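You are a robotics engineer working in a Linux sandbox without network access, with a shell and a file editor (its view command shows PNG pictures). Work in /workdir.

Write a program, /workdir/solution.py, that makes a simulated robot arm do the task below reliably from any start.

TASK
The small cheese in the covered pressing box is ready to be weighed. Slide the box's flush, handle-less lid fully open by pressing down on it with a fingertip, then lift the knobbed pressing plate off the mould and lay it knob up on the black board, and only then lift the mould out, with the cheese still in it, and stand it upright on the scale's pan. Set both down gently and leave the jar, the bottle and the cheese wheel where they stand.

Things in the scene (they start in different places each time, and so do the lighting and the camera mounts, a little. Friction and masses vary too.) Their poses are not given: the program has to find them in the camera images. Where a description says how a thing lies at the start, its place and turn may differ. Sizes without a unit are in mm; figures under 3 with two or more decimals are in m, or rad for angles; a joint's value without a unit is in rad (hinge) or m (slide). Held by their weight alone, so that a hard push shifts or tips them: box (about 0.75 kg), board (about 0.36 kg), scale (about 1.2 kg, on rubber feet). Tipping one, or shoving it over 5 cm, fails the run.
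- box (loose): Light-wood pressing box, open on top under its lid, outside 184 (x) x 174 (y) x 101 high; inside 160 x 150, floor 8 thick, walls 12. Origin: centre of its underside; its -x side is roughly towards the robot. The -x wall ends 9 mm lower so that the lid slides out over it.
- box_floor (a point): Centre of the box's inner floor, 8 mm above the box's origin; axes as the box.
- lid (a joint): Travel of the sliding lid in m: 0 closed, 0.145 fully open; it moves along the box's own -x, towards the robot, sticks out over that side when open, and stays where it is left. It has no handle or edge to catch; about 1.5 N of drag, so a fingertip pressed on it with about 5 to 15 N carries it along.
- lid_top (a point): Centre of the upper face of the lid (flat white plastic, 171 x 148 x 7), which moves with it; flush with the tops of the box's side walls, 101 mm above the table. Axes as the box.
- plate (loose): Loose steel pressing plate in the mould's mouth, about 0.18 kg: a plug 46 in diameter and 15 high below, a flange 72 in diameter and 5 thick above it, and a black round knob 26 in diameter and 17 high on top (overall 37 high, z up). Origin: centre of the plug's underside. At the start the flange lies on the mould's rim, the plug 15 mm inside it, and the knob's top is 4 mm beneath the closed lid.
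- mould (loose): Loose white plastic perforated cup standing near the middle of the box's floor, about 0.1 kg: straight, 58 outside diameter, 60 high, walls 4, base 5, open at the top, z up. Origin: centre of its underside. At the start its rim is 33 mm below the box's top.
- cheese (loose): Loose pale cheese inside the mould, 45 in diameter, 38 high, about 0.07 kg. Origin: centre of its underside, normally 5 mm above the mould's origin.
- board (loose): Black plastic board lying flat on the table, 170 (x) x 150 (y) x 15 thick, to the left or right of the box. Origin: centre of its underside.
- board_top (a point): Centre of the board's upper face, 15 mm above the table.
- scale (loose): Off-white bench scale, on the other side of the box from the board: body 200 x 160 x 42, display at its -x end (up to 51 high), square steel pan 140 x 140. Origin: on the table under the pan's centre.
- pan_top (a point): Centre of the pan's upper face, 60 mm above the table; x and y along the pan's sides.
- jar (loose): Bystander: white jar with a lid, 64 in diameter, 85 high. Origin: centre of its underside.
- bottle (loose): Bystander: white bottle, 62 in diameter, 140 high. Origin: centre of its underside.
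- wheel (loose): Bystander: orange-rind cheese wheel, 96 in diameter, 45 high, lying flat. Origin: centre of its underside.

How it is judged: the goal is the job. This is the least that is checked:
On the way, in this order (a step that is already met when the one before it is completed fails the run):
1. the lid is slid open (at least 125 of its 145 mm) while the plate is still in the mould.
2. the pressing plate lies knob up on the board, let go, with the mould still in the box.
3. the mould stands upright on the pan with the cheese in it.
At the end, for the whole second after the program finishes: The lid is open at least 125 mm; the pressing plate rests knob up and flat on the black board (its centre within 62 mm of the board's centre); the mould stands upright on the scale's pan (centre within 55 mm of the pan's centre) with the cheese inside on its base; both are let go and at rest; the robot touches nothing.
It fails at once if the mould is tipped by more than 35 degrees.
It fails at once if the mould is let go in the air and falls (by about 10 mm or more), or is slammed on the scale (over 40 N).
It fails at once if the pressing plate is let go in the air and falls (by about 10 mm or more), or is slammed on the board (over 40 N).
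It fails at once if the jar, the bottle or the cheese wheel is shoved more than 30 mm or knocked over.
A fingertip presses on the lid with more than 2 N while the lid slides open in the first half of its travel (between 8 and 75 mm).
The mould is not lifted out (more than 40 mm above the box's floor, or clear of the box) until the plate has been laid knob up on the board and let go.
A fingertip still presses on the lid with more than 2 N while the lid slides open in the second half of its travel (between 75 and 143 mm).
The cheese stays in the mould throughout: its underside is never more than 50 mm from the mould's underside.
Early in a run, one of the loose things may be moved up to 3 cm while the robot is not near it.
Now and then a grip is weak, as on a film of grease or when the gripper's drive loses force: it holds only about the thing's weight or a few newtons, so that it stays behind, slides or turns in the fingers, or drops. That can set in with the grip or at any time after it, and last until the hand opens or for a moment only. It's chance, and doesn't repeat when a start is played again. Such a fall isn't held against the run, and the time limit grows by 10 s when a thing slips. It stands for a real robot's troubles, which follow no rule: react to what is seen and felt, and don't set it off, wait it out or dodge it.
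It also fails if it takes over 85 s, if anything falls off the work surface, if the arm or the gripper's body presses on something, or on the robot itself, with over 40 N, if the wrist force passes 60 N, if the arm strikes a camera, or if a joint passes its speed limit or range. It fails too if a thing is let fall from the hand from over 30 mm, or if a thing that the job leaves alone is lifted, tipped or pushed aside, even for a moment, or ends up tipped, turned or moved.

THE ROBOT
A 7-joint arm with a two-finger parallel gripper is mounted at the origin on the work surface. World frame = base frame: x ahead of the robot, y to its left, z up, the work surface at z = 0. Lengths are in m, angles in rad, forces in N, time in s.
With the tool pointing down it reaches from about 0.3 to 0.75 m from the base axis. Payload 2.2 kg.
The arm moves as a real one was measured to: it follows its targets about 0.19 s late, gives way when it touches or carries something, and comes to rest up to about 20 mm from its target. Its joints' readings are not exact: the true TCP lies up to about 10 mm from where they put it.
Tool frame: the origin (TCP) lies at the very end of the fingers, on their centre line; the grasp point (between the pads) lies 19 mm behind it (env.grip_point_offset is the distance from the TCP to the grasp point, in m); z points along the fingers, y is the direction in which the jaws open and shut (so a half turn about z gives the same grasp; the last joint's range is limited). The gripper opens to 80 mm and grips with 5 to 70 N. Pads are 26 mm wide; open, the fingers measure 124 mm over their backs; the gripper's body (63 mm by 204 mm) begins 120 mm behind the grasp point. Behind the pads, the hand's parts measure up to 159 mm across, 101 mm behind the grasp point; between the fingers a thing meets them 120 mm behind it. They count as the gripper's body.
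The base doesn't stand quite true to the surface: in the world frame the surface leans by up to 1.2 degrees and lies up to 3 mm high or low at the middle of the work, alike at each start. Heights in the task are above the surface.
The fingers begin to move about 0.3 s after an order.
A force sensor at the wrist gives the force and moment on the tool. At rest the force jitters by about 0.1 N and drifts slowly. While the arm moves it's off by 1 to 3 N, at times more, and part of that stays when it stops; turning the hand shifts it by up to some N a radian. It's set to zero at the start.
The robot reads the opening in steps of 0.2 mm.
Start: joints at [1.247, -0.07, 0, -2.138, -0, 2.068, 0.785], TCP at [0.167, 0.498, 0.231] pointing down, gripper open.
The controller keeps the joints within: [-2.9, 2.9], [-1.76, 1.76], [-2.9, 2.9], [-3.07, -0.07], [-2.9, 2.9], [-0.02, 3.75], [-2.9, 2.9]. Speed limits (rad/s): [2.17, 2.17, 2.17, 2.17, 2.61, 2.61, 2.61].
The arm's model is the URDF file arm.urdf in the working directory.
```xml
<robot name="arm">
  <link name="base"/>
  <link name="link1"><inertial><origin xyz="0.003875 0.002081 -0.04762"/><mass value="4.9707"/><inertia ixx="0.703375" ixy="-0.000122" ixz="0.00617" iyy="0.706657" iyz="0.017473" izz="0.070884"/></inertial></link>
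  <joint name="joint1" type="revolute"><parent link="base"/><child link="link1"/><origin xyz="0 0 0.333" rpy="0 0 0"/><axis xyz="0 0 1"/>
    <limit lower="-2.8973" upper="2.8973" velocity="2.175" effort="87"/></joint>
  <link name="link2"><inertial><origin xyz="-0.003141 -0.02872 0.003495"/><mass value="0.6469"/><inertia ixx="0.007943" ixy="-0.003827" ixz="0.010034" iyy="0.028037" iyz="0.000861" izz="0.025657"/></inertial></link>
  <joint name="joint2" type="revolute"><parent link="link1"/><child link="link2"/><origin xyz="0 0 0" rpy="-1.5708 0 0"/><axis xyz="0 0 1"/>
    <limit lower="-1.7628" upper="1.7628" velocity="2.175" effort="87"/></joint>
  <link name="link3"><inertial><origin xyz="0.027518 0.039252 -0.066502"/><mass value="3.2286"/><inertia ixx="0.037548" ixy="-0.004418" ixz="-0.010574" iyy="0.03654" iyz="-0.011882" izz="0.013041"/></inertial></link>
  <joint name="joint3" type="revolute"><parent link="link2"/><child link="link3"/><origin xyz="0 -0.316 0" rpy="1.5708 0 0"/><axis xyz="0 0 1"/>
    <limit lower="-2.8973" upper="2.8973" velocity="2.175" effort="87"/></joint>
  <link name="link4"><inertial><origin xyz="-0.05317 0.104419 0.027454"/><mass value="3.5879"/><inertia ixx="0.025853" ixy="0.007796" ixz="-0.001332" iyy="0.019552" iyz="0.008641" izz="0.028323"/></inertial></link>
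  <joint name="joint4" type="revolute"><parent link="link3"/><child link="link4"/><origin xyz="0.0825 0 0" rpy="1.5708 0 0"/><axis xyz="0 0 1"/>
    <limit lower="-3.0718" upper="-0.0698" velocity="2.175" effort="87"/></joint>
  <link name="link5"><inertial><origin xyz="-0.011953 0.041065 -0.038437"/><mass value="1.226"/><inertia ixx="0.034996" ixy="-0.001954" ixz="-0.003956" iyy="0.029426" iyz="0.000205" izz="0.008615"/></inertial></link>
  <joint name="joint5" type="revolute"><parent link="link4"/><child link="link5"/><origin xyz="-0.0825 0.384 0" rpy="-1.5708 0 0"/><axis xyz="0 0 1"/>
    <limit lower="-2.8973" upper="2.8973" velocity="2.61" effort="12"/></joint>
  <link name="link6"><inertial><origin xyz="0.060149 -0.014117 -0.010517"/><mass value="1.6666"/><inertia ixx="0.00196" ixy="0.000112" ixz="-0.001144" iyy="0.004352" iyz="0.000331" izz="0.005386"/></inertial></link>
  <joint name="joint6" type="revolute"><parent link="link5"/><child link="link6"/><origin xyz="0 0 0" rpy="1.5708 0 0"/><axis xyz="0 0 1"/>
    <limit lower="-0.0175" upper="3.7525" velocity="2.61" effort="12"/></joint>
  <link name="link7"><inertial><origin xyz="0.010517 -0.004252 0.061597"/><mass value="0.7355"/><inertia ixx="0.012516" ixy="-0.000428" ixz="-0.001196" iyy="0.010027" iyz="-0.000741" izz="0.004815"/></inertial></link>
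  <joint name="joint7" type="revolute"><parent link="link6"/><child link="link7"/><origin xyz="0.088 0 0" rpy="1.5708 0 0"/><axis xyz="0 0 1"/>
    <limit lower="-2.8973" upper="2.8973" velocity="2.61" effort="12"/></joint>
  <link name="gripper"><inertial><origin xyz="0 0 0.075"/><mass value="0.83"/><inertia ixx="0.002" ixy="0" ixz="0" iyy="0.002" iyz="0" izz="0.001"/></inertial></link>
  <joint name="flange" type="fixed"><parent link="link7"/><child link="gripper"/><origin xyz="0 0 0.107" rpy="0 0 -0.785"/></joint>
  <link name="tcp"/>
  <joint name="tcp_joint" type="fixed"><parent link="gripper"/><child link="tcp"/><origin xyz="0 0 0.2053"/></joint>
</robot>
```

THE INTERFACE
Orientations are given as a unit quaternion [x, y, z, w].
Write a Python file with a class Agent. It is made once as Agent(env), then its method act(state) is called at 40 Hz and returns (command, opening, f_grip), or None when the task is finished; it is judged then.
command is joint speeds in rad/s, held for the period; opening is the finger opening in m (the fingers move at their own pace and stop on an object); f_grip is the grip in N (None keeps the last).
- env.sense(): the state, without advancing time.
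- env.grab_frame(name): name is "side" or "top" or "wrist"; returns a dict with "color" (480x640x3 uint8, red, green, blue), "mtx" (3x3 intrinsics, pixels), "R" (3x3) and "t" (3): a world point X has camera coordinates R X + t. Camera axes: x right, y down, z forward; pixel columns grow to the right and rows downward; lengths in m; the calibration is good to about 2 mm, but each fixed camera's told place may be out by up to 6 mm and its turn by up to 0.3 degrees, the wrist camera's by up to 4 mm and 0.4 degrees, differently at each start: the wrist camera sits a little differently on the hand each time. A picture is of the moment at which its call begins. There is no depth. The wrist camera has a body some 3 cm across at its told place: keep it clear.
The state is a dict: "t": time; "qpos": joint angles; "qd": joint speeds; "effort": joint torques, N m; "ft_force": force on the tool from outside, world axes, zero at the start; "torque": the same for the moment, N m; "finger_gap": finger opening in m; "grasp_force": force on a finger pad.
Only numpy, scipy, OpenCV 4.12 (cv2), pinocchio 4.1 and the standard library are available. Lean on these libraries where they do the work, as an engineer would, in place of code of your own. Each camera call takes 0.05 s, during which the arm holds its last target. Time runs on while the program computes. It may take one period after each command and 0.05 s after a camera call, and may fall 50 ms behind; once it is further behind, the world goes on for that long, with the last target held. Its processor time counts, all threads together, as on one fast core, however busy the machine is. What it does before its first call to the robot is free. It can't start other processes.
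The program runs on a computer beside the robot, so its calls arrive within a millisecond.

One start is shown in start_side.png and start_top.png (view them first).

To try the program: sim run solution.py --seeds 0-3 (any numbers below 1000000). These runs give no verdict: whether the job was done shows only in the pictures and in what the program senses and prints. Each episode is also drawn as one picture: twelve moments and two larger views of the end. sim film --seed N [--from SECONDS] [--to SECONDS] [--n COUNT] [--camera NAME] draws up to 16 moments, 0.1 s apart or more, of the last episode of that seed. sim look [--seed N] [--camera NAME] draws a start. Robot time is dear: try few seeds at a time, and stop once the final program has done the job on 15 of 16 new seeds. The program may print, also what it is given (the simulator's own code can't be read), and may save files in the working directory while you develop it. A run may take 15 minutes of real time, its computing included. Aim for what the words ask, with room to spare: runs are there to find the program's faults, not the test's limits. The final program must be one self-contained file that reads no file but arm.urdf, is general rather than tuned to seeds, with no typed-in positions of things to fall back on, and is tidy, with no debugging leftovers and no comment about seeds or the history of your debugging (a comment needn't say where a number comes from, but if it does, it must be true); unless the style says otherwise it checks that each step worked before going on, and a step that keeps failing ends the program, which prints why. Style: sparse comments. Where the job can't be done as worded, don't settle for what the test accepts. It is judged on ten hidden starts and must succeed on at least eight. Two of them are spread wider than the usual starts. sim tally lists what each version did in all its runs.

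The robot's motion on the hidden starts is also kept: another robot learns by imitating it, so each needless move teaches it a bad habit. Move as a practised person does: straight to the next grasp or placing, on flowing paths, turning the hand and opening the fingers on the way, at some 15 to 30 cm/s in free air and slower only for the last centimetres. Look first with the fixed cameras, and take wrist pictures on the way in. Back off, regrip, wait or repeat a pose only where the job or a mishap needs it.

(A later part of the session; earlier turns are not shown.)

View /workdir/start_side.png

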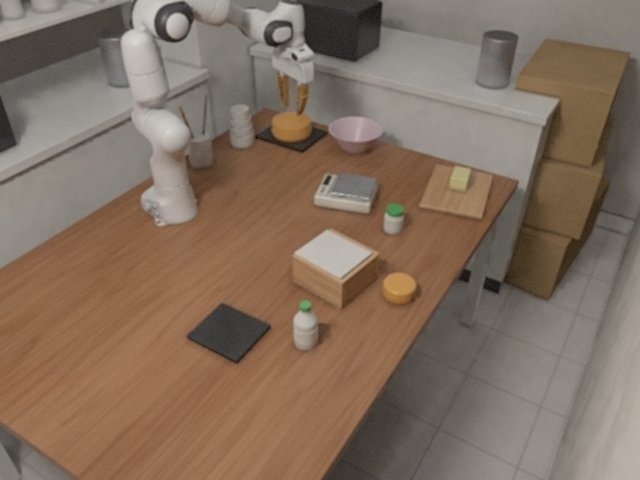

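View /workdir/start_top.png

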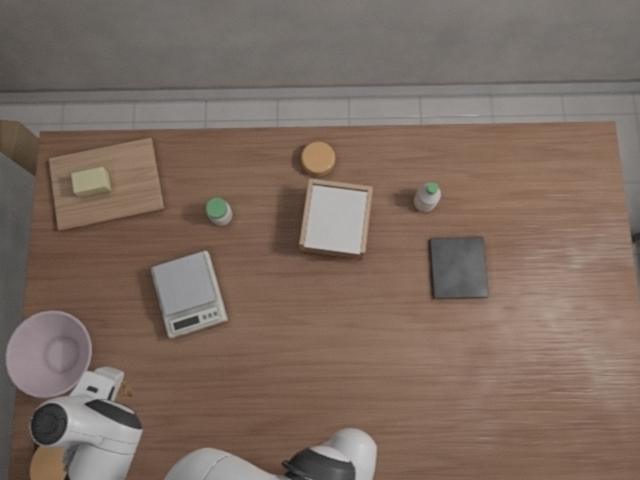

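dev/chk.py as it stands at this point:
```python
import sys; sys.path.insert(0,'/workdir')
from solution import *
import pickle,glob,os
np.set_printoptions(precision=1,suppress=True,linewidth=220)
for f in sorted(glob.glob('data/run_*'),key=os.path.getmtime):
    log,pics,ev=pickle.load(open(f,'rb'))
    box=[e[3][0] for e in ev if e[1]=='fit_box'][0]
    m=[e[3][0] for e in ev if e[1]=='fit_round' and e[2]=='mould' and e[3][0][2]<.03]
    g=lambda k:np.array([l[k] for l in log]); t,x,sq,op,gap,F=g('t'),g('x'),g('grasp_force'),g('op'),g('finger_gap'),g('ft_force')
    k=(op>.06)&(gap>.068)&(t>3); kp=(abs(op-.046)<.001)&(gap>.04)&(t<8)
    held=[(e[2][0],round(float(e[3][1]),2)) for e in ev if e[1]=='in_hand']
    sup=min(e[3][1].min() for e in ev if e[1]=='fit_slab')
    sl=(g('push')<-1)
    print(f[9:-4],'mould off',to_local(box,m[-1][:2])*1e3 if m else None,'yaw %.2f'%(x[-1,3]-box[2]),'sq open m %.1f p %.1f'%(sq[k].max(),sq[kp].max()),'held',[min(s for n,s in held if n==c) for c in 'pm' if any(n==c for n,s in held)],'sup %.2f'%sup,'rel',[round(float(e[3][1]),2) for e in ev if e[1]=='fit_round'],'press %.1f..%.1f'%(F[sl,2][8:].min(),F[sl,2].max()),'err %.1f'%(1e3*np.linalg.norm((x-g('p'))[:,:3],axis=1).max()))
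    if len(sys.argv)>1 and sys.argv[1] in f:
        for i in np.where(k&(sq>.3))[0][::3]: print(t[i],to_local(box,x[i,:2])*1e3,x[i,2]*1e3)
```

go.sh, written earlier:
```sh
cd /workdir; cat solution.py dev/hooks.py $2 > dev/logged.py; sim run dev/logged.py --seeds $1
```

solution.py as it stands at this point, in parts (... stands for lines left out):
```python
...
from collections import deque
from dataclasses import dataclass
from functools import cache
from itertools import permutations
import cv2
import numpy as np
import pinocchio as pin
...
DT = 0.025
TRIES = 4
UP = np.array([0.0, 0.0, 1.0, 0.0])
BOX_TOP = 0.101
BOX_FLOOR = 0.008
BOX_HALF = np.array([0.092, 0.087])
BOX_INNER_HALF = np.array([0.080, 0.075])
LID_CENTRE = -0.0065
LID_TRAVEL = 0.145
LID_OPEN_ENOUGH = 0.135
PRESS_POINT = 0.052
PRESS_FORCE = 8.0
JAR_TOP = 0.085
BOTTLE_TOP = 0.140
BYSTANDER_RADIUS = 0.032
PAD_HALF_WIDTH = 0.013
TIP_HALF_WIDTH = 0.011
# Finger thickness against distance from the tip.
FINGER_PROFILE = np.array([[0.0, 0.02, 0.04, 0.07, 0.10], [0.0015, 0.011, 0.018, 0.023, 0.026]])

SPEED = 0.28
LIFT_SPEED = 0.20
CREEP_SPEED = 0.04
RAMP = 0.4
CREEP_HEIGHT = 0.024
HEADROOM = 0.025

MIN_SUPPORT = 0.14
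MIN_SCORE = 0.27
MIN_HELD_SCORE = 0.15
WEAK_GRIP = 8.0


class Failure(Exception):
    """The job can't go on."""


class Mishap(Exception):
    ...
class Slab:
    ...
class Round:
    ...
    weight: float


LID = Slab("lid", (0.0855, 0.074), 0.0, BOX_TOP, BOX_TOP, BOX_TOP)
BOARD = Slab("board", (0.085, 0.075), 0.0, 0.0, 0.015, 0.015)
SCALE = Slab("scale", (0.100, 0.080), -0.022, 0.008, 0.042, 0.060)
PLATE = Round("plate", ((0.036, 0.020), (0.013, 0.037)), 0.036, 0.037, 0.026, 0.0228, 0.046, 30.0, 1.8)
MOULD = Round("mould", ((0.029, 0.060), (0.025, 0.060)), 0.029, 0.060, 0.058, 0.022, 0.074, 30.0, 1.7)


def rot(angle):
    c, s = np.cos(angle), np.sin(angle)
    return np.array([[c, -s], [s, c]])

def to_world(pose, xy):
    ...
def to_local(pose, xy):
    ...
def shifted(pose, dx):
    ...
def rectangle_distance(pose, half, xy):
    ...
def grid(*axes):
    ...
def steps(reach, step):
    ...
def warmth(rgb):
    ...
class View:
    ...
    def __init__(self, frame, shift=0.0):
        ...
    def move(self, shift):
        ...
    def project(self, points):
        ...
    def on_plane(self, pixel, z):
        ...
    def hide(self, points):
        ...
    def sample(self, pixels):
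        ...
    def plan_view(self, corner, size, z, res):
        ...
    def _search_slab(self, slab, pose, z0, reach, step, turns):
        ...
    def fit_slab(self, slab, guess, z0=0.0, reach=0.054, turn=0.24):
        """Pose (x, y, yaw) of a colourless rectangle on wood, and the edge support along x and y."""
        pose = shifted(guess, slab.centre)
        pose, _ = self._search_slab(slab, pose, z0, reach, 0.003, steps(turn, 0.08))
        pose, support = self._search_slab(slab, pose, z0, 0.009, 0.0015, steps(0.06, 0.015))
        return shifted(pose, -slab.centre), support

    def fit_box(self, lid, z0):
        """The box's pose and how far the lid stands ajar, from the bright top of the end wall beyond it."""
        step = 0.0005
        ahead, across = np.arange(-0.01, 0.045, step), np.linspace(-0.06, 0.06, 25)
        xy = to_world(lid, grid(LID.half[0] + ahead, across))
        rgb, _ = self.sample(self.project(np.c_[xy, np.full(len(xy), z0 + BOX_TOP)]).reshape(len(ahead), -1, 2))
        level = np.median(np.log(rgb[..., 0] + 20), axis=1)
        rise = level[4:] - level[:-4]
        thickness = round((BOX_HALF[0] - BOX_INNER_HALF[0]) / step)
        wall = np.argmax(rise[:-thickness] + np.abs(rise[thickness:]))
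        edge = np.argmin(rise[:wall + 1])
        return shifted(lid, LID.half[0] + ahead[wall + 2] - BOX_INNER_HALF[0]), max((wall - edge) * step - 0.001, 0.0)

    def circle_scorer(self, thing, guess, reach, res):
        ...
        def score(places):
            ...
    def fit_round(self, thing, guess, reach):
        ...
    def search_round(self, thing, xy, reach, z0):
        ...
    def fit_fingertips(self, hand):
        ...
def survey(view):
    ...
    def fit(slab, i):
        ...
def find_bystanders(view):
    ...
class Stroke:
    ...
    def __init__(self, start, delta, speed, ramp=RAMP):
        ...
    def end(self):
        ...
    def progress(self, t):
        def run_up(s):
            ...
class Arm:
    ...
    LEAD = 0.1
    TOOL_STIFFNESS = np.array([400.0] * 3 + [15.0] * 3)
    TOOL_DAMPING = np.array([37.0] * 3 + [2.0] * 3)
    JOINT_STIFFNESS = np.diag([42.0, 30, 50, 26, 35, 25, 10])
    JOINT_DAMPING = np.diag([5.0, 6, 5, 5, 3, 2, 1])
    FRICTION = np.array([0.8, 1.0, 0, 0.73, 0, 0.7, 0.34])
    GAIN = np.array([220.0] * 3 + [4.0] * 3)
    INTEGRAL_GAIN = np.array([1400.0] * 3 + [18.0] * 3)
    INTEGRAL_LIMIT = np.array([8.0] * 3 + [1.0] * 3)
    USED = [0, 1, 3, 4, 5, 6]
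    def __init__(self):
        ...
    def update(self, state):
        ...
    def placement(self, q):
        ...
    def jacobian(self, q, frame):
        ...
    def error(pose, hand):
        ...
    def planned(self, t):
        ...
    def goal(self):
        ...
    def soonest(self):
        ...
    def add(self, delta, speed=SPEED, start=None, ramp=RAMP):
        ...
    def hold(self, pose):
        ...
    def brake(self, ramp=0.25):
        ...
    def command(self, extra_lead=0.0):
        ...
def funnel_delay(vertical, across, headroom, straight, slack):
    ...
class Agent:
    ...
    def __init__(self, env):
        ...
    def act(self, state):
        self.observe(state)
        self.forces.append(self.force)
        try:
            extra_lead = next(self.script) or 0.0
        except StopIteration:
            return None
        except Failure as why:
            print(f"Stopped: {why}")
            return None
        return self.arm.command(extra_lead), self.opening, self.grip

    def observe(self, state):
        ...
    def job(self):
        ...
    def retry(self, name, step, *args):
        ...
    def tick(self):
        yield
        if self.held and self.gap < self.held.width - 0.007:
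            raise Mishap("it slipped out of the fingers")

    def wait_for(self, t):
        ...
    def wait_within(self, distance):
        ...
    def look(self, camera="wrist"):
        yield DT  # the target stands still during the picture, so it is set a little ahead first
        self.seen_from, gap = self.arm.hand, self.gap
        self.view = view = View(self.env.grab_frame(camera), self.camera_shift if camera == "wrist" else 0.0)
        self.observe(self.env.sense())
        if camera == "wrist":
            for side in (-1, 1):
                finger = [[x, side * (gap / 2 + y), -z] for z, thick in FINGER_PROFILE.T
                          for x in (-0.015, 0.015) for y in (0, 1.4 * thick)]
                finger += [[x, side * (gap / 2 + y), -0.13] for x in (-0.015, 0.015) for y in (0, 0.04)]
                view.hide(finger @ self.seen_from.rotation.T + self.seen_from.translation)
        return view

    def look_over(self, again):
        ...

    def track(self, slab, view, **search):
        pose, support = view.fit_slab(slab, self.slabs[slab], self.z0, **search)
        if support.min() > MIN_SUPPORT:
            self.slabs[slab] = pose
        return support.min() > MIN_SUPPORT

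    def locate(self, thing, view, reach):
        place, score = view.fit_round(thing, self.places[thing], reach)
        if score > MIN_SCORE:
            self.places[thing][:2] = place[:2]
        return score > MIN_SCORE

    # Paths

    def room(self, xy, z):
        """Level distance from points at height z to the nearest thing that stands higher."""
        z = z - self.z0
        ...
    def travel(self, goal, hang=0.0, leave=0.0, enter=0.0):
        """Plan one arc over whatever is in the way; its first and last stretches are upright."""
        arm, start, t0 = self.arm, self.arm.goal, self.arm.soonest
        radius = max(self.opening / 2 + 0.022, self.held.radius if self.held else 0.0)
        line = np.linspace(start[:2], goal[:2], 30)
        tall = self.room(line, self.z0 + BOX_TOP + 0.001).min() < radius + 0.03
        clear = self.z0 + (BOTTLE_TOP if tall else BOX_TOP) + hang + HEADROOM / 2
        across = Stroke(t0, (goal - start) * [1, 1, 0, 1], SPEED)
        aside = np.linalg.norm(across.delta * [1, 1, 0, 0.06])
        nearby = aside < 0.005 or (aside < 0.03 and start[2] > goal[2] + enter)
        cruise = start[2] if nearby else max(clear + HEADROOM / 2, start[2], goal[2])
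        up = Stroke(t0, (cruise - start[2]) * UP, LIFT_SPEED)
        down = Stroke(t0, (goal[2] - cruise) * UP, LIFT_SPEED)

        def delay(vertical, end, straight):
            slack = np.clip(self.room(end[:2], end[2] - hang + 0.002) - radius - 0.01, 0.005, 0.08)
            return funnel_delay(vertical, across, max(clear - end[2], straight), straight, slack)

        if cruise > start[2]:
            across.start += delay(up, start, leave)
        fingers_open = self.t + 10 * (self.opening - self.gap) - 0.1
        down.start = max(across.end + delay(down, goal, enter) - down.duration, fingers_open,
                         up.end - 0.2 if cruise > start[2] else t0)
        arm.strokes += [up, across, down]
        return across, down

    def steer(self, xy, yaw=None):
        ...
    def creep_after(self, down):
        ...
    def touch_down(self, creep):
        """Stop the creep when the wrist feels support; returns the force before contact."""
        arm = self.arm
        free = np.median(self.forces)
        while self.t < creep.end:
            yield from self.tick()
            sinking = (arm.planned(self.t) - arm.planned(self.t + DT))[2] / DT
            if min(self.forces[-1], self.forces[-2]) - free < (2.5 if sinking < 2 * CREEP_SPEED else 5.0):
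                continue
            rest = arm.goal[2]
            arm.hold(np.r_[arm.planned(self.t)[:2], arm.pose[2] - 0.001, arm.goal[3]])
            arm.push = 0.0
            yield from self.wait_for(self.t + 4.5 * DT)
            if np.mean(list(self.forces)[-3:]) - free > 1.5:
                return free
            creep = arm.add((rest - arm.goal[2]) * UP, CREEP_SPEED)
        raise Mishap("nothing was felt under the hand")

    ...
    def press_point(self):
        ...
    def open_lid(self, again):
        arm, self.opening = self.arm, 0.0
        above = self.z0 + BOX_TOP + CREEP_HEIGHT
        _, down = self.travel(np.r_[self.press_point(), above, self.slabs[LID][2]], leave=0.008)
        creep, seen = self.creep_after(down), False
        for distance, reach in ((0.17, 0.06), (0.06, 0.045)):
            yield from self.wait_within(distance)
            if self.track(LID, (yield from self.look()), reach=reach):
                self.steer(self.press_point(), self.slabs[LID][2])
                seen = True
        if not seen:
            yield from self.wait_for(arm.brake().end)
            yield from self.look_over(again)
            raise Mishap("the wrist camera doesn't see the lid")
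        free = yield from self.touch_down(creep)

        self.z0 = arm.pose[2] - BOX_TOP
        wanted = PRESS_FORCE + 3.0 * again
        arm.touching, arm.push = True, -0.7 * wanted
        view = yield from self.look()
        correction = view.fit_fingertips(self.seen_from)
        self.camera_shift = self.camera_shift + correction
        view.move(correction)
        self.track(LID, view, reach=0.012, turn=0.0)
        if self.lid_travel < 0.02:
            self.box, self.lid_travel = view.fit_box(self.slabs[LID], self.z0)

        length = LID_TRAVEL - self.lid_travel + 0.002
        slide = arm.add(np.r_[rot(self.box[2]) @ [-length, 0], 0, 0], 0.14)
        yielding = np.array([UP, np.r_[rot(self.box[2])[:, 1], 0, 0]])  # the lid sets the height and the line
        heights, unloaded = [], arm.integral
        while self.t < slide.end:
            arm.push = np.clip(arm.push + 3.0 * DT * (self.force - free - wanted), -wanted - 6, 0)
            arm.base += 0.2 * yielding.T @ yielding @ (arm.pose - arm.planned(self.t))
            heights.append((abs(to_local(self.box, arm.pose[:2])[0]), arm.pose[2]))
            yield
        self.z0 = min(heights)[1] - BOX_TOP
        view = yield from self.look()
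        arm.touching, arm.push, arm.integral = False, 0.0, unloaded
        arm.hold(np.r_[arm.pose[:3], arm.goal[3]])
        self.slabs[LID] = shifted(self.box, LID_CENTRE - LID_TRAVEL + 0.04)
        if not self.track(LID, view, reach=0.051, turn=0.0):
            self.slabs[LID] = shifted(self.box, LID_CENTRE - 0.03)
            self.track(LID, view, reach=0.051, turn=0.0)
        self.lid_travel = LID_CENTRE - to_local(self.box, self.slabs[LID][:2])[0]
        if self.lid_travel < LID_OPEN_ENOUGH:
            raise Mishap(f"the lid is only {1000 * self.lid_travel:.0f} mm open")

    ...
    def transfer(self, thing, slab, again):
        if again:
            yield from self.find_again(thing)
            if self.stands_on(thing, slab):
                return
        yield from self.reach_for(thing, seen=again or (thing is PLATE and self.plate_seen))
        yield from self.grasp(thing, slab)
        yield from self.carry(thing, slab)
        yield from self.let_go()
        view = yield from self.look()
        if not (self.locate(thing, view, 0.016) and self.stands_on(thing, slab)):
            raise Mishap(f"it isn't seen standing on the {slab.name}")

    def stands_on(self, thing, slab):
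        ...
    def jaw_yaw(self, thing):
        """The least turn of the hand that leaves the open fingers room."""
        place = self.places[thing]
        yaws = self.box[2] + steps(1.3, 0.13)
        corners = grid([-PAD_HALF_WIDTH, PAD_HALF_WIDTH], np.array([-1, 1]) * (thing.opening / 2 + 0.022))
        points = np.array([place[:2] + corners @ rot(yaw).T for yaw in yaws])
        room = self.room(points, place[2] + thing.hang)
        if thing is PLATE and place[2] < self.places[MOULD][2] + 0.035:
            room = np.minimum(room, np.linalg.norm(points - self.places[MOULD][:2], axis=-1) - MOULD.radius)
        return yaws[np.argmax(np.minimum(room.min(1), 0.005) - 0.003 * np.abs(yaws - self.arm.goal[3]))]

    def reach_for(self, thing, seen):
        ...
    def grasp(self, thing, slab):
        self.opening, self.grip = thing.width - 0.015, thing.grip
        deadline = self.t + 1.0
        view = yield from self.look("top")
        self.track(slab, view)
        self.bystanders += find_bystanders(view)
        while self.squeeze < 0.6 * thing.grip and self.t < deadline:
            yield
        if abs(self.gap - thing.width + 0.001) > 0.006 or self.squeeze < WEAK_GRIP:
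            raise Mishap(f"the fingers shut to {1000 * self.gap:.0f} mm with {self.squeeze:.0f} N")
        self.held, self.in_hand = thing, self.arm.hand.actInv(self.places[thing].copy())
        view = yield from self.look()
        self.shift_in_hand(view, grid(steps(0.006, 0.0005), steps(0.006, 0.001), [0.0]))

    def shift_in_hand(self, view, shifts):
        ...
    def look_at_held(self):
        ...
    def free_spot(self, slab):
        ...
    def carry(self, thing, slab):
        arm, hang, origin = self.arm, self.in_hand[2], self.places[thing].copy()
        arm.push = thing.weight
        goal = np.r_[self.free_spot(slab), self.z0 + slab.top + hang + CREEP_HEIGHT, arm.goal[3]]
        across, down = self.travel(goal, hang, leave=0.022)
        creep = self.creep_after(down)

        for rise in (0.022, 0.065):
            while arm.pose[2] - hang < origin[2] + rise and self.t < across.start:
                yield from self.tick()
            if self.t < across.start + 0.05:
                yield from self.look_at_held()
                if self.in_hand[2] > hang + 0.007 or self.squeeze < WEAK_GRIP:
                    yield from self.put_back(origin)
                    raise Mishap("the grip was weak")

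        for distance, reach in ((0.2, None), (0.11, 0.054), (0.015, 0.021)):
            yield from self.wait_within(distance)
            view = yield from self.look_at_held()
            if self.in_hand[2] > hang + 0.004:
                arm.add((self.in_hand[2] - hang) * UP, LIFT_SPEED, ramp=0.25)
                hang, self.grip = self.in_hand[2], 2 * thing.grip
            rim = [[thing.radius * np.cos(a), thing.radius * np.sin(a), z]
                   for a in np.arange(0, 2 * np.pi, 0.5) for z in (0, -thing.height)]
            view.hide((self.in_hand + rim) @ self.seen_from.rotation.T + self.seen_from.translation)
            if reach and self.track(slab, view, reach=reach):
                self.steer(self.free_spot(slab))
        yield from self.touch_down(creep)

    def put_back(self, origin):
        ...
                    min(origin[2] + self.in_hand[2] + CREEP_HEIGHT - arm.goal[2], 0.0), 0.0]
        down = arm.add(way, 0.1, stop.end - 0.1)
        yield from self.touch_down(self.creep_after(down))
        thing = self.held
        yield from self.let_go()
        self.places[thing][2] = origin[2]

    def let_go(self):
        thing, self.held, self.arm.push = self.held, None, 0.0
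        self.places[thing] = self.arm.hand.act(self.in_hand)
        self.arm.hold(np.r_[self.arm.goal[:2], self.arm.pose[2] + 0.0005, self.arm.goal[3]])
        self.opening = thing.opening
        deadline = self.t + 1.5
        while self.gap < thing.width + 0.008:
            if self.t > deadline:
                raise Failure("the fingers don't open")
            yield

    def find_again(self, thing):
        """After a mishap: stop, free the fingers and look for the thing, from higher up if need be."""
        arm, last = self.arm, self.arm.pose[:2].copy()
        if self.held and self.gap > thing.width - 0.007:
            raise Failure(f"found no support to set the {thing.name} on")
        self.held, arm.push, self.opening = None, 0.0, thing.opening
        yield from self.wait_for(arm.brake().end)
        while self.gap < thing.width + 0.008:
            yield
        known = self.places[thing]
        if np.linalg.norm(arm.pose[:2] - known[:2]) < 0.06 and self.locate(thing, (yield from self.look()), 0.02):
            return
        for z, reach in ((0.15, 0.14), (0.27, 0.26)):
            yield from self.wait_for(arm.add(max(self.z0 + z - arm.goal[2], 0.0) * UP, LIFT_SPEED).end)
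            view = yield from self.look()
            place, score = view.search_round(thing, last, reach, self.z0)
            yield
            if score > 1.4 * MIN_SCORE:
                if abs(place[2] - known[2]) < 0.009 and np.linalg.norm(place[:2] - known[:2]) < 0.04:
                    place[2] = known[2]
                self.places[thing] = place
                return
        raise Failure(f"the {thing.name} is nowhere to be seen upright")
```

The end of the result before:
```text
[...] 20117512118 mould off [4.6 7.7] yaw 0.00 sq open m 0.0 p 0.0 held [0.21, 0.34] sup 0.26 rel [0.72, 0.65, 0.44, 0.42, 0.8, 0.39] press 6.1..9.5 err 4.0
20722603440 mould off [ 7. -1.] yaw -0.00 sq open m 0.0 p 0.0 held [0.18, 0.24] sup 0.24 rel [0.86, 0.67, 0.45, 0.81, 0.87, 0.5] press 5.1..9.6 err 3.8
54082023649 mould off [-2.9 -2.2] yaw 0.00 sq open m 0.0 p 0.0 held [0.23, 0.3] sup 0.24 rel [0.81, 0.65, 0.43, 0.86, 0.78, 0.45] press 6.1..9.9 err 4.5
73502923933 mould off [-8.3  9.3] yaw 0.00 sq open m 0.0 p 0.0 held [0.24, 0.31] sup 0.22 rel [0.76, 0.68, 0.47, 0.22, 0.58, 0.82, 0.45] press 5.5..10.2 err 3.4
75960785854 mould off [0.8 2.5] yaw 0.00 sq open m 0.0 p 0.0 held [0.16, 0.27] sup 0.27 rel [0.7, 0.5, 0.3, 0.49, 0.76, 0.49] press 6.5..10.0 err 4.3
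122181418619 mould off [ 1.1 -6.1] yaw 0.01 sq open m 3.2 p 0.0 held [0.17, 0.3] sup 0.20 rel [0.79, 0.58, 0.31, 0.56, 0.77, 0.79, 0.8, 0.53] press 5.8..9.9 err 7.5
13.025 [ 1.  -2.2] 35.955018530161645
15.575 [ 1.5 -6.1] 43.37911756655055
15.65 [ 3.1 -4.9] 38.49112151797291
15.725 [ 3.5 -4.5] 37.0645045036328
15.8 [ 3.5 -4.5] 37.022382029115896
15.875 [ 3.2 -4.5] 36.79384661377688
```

```bash
cd /workdir; python3 dev/chk.py 996830235005 | cut -c1-60 | head -8; cat > dev/wall.py <<'E'
import sys; sys.path.insert(0,'/workdir')
from solution import *
import pickle,glob,os
ims=[]
for r in (996830235005,122181418619,73502923933,19601738045):
    log,pics,ev=pickle.load(open('data/run_%d.pkl'%r,'rb'))
    box=[e[3][0] for e in ev if e[1]=='fit_box'][0]; z0=pics[4][4][2,3]-.101
    tm=[e[0] for e in ev if e[1]=='in_hand' and e[2]=='mould'][0]
    i=[k for k,p in enumerate(pics) if p[0]==tm][0]
    row=[]
    for p in (pics[3],pics[i-2],pics[i]):
        v=View(p[2]); im=p[2]['color'][...,::-1].copy()
        for half in (BOX_HALF,BOX_INNER_HALF):
            q=to_world(box,np.array([[1,1],[1,-1],[0,-1],[0,1]])*half)
            cv2.polylines(im,[(v.project(np.c_[q,[z0+.101]*4])*16).astype(np.int32)],False,(0,255,0),1,cv2.LINE_AA,4)
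        row.append(im[40:])
    ims.append(np.hstack(row))
cv2.imwrite('pics/t.png',np.vstack(ims))
E
python3 dev/wall.py
```

View /workdir/pics/t.png

```text
996830235005 mould off [-1.7 -3.7] yaw -0.00 sq open m 3.3 p
12.6 [-1.3 -3.9] 37.40194232374306
19601738045 mould off [-8.6  9. ] yaw -0.00 sq open m 0.0 p 
20117512118 mould off [4.6 7.7] yaw 0.00 sq open m 0.0 p 0.0
20722603440 mould off [ 7. -1.] yaw -0.00 sq open m 0.0 p 0.
54082023649 mould off [-2.9 -2.2] yaw 0.00 sq open m 0.0 p 0
73502923933 mould off [-8.3  9.3] yaw 0.00 sq open m 0.0 p 0
75960785854 mould off [0.8 2.5] yaw 0.00 sq open m 0.0 p 0.0
```

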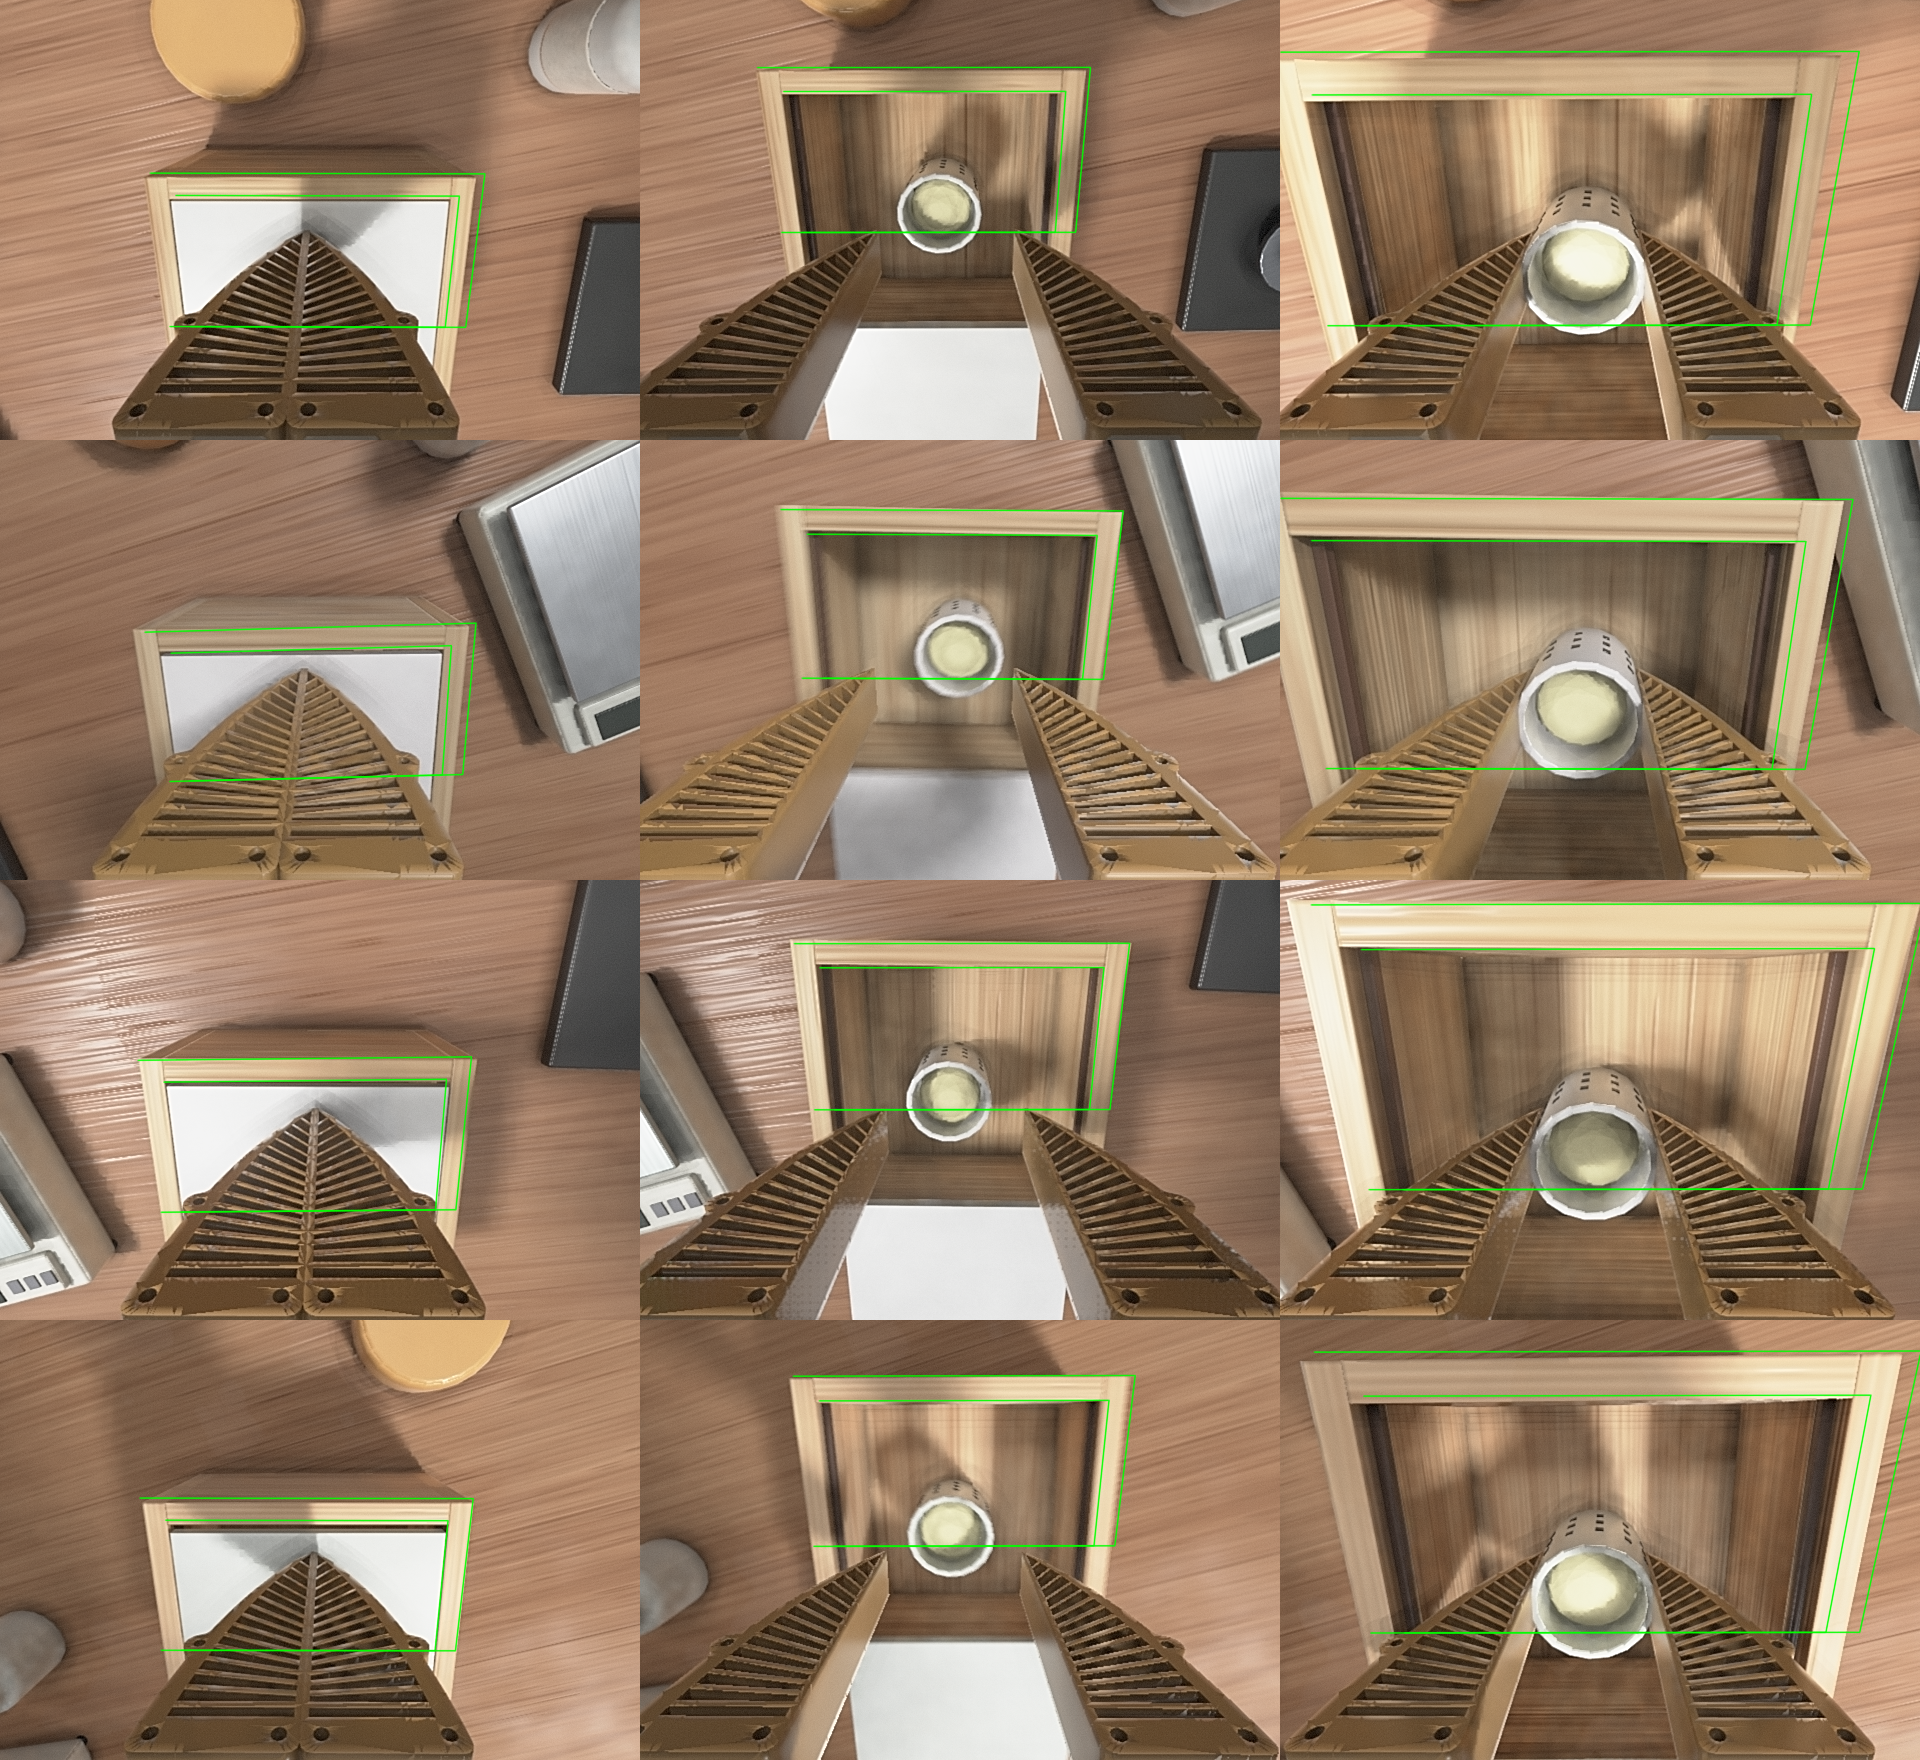

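```bash
cd /workdir; python3 - <<'E'
exec(open('dev/ed.py').read())
rep("[[0.0, 0.02, 0.04, 0.07, 0.10], [0.0015, 0.011, 0.018, 0.023, 0.026]]","[[0.0, 0.02, 0.04, 0.057, 0.07, 0.10], [0.0015, 0.011, 0.020, 0.028, 0.031, 0.034]]")
rep("(0, 1.4 * thick)","(0, 1.1 * thick)")
rep("0.058, 0.022, 0.074, 30.0","0.058, 0.030, 0.072, 30.0")
rep("self.opening / 2 + 0.022, self","self.opening / 2 + 0.03, self")
rep('''        corners = grid([-PAD_HALF_WIDTH, PAD_HALF_WIDTH], np.array([-1, 1]) * (thing.opening / 2 + 0.022))
''','''        back = thing.opening / 2 + np.interp(self.z0 + BOX_TOP - place[2] - thing.hang, *FINGER_PROFILE)
        corners = grid([-PAD_HALF_WIDTH, PAD_HALF_WIDTH], [-back, back])
''')
rep("np.minimum(room.min(1), 0.005) - 0.003 *","np.minimum(room.min(1), 0.004) - 0.002 *")
a=s.index("    def fit_box"); b=s.index("        thickness = round(")
s=s[:a]+'''    def rise_on_box_top(self, pose, points, count, z0):
        """Rise in brightness from each of `count` lines of points to the next but three."""
        xy = to_world(pose, points)
        rgb, _ = self.sample(self.project(np.c_[xy, np.full(len(xy), z0 + BOX_TOP)]).reshape(count, -1, 2))
        level = np.median(np.log(rgb[..., 0] + 20), axis=1)
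        return level[4:] - level[:-4]

    def centre_box(self, box, z0):
        """The open box's pose, moved sideways to fit the inner edges of its side walls."""
        aside, along = steps(0.011, 0.0005), np.linspace(0.02, 0.07, 15)
        left, right = (self.rise_on_box_top(box, grid(y + aside, along)[:, ::-1], len(aside), z0)
                       for y in (BOX_INNER_HALF[1], -BOX_INNER_HALF[1]))
        return np.r_[to_world(box, [0.0, (aside[left.argmax() + 2] + aside[right.argmin() + 2]) / 2]), box[2]]

    def fit_box(self, lid, z0):
        """The box's pose and how far the lid stands ajar, from the bright top of the end wall beyond it."""
        step = 0.0005
        ahead, across = np.arange(-0.01, 0.045, step), np.linspace(-0.06, 0.06, 25)
        rise = self.rise_on_box_top(lid, grid(LID.half[0] + ahead, across), len(ahead), z0)
'''+s[b:]
rep("MIN_HELD_SCORE = 0.15","MIN_HALF_HIDDEN_SCORE = 0.2\nMIN_HELD_SCORE = 0.11")
rep('''    def locate(self, thing, view, reach):
        place, score = view.fit_round(thing, self.places[thing], reach)
        if score > MIN_SCORE:
            self.places[thing][:2] = place[:2]
        return score > MIN_SCORE
''','''    def locate(self, thing, view, reach, least=MIN_SCORE):
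        place, score = view.fit_round(thing, self.places[thing], reach)
        if score > least:
            self.places[thing][:2] = place[:2]
        return score > least
''')
rep("self.locate(thing, view, 0.016) and","self.locate(thing, view, 0.012, MIN_HALF_HIDDEN_SCORE) and")
rep('''        yield from self.grasp(thing, slab)
''','''        if thing is PLATE and not again:
            self.box = self.view.centre_box(self.box, self.z0)
            self.places[MOULD][:2] = self.places[PLATE][:2]
        yield from self.grasp(thing, slab)
''')
rep("self.gap < self.held.width - 0.007","self.gap < self.held.width - PINCHED")
rep("self.gap > thing.width - 0.007","self.gap > thing.width - PINCHED")
rep("thing.width - 0.015, thing.grip","thing.width - 1.6 * PINCHED, thing.grip")
rep("if abs(self.gap - thing.width + 0.001) > 0.006 or","if not -0.008 < self.gap - thing.width < 0.005 or")
rep("WEAK_GRIP = 8.0\n","WEAK_GRIP = 10.0\nPINCHED = 0.010  # the fingers are empty when they shut this far past a thing's width\n")
rep("2 * thing.grip","1.5 * thing.grip")
rep('''returns the force before contact."""''','''returns the force before contact, or None."""''')
rep('''        raise Mishap("nothing was felt under the hand")
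''','''        return None
''')
rep('''        free = yield from self.touch_down(creep)
''','''        free = yield from self.touch_down(creep)
        if free is None:
            raise Mishap("the lid wasn't felt")
''')
a=s.index("        for rise in (0.022"); b=s.index("        for distance, reach in ((0.2")
s=s[:a]+'''        checks = deque(origin[2] + hang + np.array([0.022, 0.065]))
        while self.t < across.start + 0.1:
            if checks and arm.pose[2] > checks[0]:
                checks.popleft()
                yield from self.look_at_held()
            if self.in_hand[2] > hang + 0.007 or self.squeeze < WEAK_GRIP:
                yield from self.put_back(thing, origin, grasp)
                raise Mishap("the grip was weak")
            yield from self.tick()

'''+s[b:]
rep("        arm, hang, origin = self.arm, self.in_hand[2], self.places[thing].copy()\n","        arm, hang, origin, grasp = self.arm, self.in_hand[2], self.places[thing].copy(), self.arm.goal\n")
a=s.index("        yield from self.touch_down(creep)\n\n    def put_back"); b=s.index("    def let_go")
s=s[:a]+'''        if (yield from self.touch_down(creep)) is None:
            raise Failure(f"the {slab.name} wasn't felt under the {thing.name}")

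    def put_back(self, thing, origin, grasp):
        """Return to the grasp, or as near to it as a thing that has slid allows, and let go."""
        arm = self.arm
        stop = arm.brake(0.2)
        way = grasp - arm.goal
        way[2] = min(origin[2] + self.in_hand[2] + 0.015 - arm.goal[2], 0.0)
        down = arm.add(way, 0.12, stop.end - 0.1)
        start = down.end - RAMP if way[2] < 0 else down.start
        yield from self.touch_down(arm.add((grasp[2] - 0.001 - arm.goal[2]) * UP, CREEP_SPEED, start))
        yield from self.let_go()
        self.places[thing] = origin

'''+s[b:]
rep('''        if self.held and self.gap > thing.width - PINCHED:
            raise Failure(f"found no support to set the {thing.name} on")
''','')
rep('''        if np.linalg.norm(arm.pose[:2] - known[:2]) < 0.06 and self.locate(thing, (yield from self.look()), 0.02):
            return
''','''        if np.linalg.norm(arm.pose[:2] - known[:2]) < 0.06:
            between_fingers = arm.pose[2] < known[2] + thing.height
            if self.locate(thing, (yield from self.look()), 0.02, MIN_HALF_HIDDEN_SCORE if between_fingers else 0.4):
                return
''')
save()
E
sed -i "s/'fit_box',/'fit_box','centre_box',/" dev/hooks.py; sed -i "s/e\[3\]\[0\] for e in ev if e\[1\]=='fit_box'/e[3] for e in ev if e[1]=='centre_box'/" dev/chk.py
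sed -i "s/^    row=\[\]/    row=[]; j=5; box=View(pics[j][2]).centre_box(box,z0); print(pics[j][0])/" dev/wall.py; python3 dev/wall.py
cat > dev/drop.py <<'E'

_B=Agent
class Agent(_B):
    """Fault injection: the fingers loosen for a moment while carrying."""
    done=False; until=-1
    def act(s,st):
        if not s.done and s.held is WHAT and WHEN(s): s.done=True; s.until=s.t+.16; print('loosen at',s.t,s.arm.pose)
        r=super().act(st)
        if r is not None and s.t<s.until: return r[0],WHAT.width+.01,r[2]
        return r
E
(cat dev/drop.py; echo 'WHAT=PLATE; WHEN=lambda s: np.linalg.norm(s.arm.pose[:2]-s.box[:2])>.07') > dev/drop1.py
mkdir -p data/old; mv data/run_* data/old; sh dev/go.sh 15; sh dev/go.sh 10-11 dev/drop1.py; python3 dev/chk.py
```

View /workdir/pics/t.png

```text
6.3
6.325
5.775
6.075
seed 15: ran (19.22 s)
  peaks (forces smoothed over 0.04 s; joint_speed as a share of its limit): {'wrist_N': 8.96, 'joint_speed': 0.42}
  printed:
    Done.
    log 354031657575 z0 0.0001 lid 0.1424 shift [-4.4  0.3  0. ] off [array([-2.,  1.]), array([-5.,  1.])]
seed 15 drawn, picture: /workdir/pics/film_29_15.png
1 run
seed 10: ran (12.9 s, 0.07 s of it while the program computed)
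  peaks (forces smoothed over 0.04 s; joint_speed as a share of its limit): {'wrist_N': 8.5, 'joint_speed': 0.45}
  printed:
    loosen at 8.025 [ 0.57712448 -0.11658939  0.14913843 -0.19675595]
    8.8 s, laying the plate on the board: it slipped out of the fingers
    Stopped: the plate is nowhere to be seen upright
    log 391133577653 z0 0.0010 lid 0.1440 shift [-3.3  1.4  0. ] off [array([107., 274.]), array([ 150., -437.])]
seed 11: ran (25.15 s)
  peaks (forces smoothed over 0.04 s; joint_speed as a share of its limit): {'wrist_N': 9.71, 'joint_speed': 0.46}
  printed:
    loosen at 7.85 [ 0.614938   -0.02060826  0.15042973 -0.30644024]
    8.6 s, laying the plate on the board: it slipped out of the fingers
    Done.
    log 446780273806 z0 0.0023 lid 0.1439 shift [1.1 2.2 0. ] off [array([ 1., -1.]), array([-6.,  2.])]
seed 10 drawn, picture: /workdir/pics/film_31_10.png
seed 11 drawn, picture: /workdir/pics/film_31_11.png
2 run
354031657575 mould off [ 1.8 -7.9] yaw 0.00 sq open m 0.0 p 0.0 held [0.17, 0.3] sup 0.18 rel [0.77, 0.6, 0.35, 0.57, 0.73, 0.54] press 5.8..10.0 err 3.6
Traceback (most recent call last):
  File "/workdir/dev/chk.py", line 14, in <module>
    print(f[9:-4],'mould off',to_local(box,m[-1][:2])*1e3 if m else None,'yaw %.2f'%(x[-1,3]-box[2]),'sq open m %.1f p %.1f'%(sq[k].max(),sq[kp].max()),'held',[min(s for n,s in held if n==c) for c in 'pm' if any(n==c for n,s in held)],'sup %.2f'%sup,'rel',[round(float(e[3][1]),2) for e in ev if e[1]=='fit_round'],'press %.1f..%.1f'%(F[sl,2][8:].min(),F[sl,2].max()),'err %.1f'%(1e3*np.linalg.norm((x-g('p'))[:,:3],axis=1).max()))
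                                                                                                                              ~~~~~~~~~^^
ValueError: zero-size array to reduction operation maximum which has no identity
```

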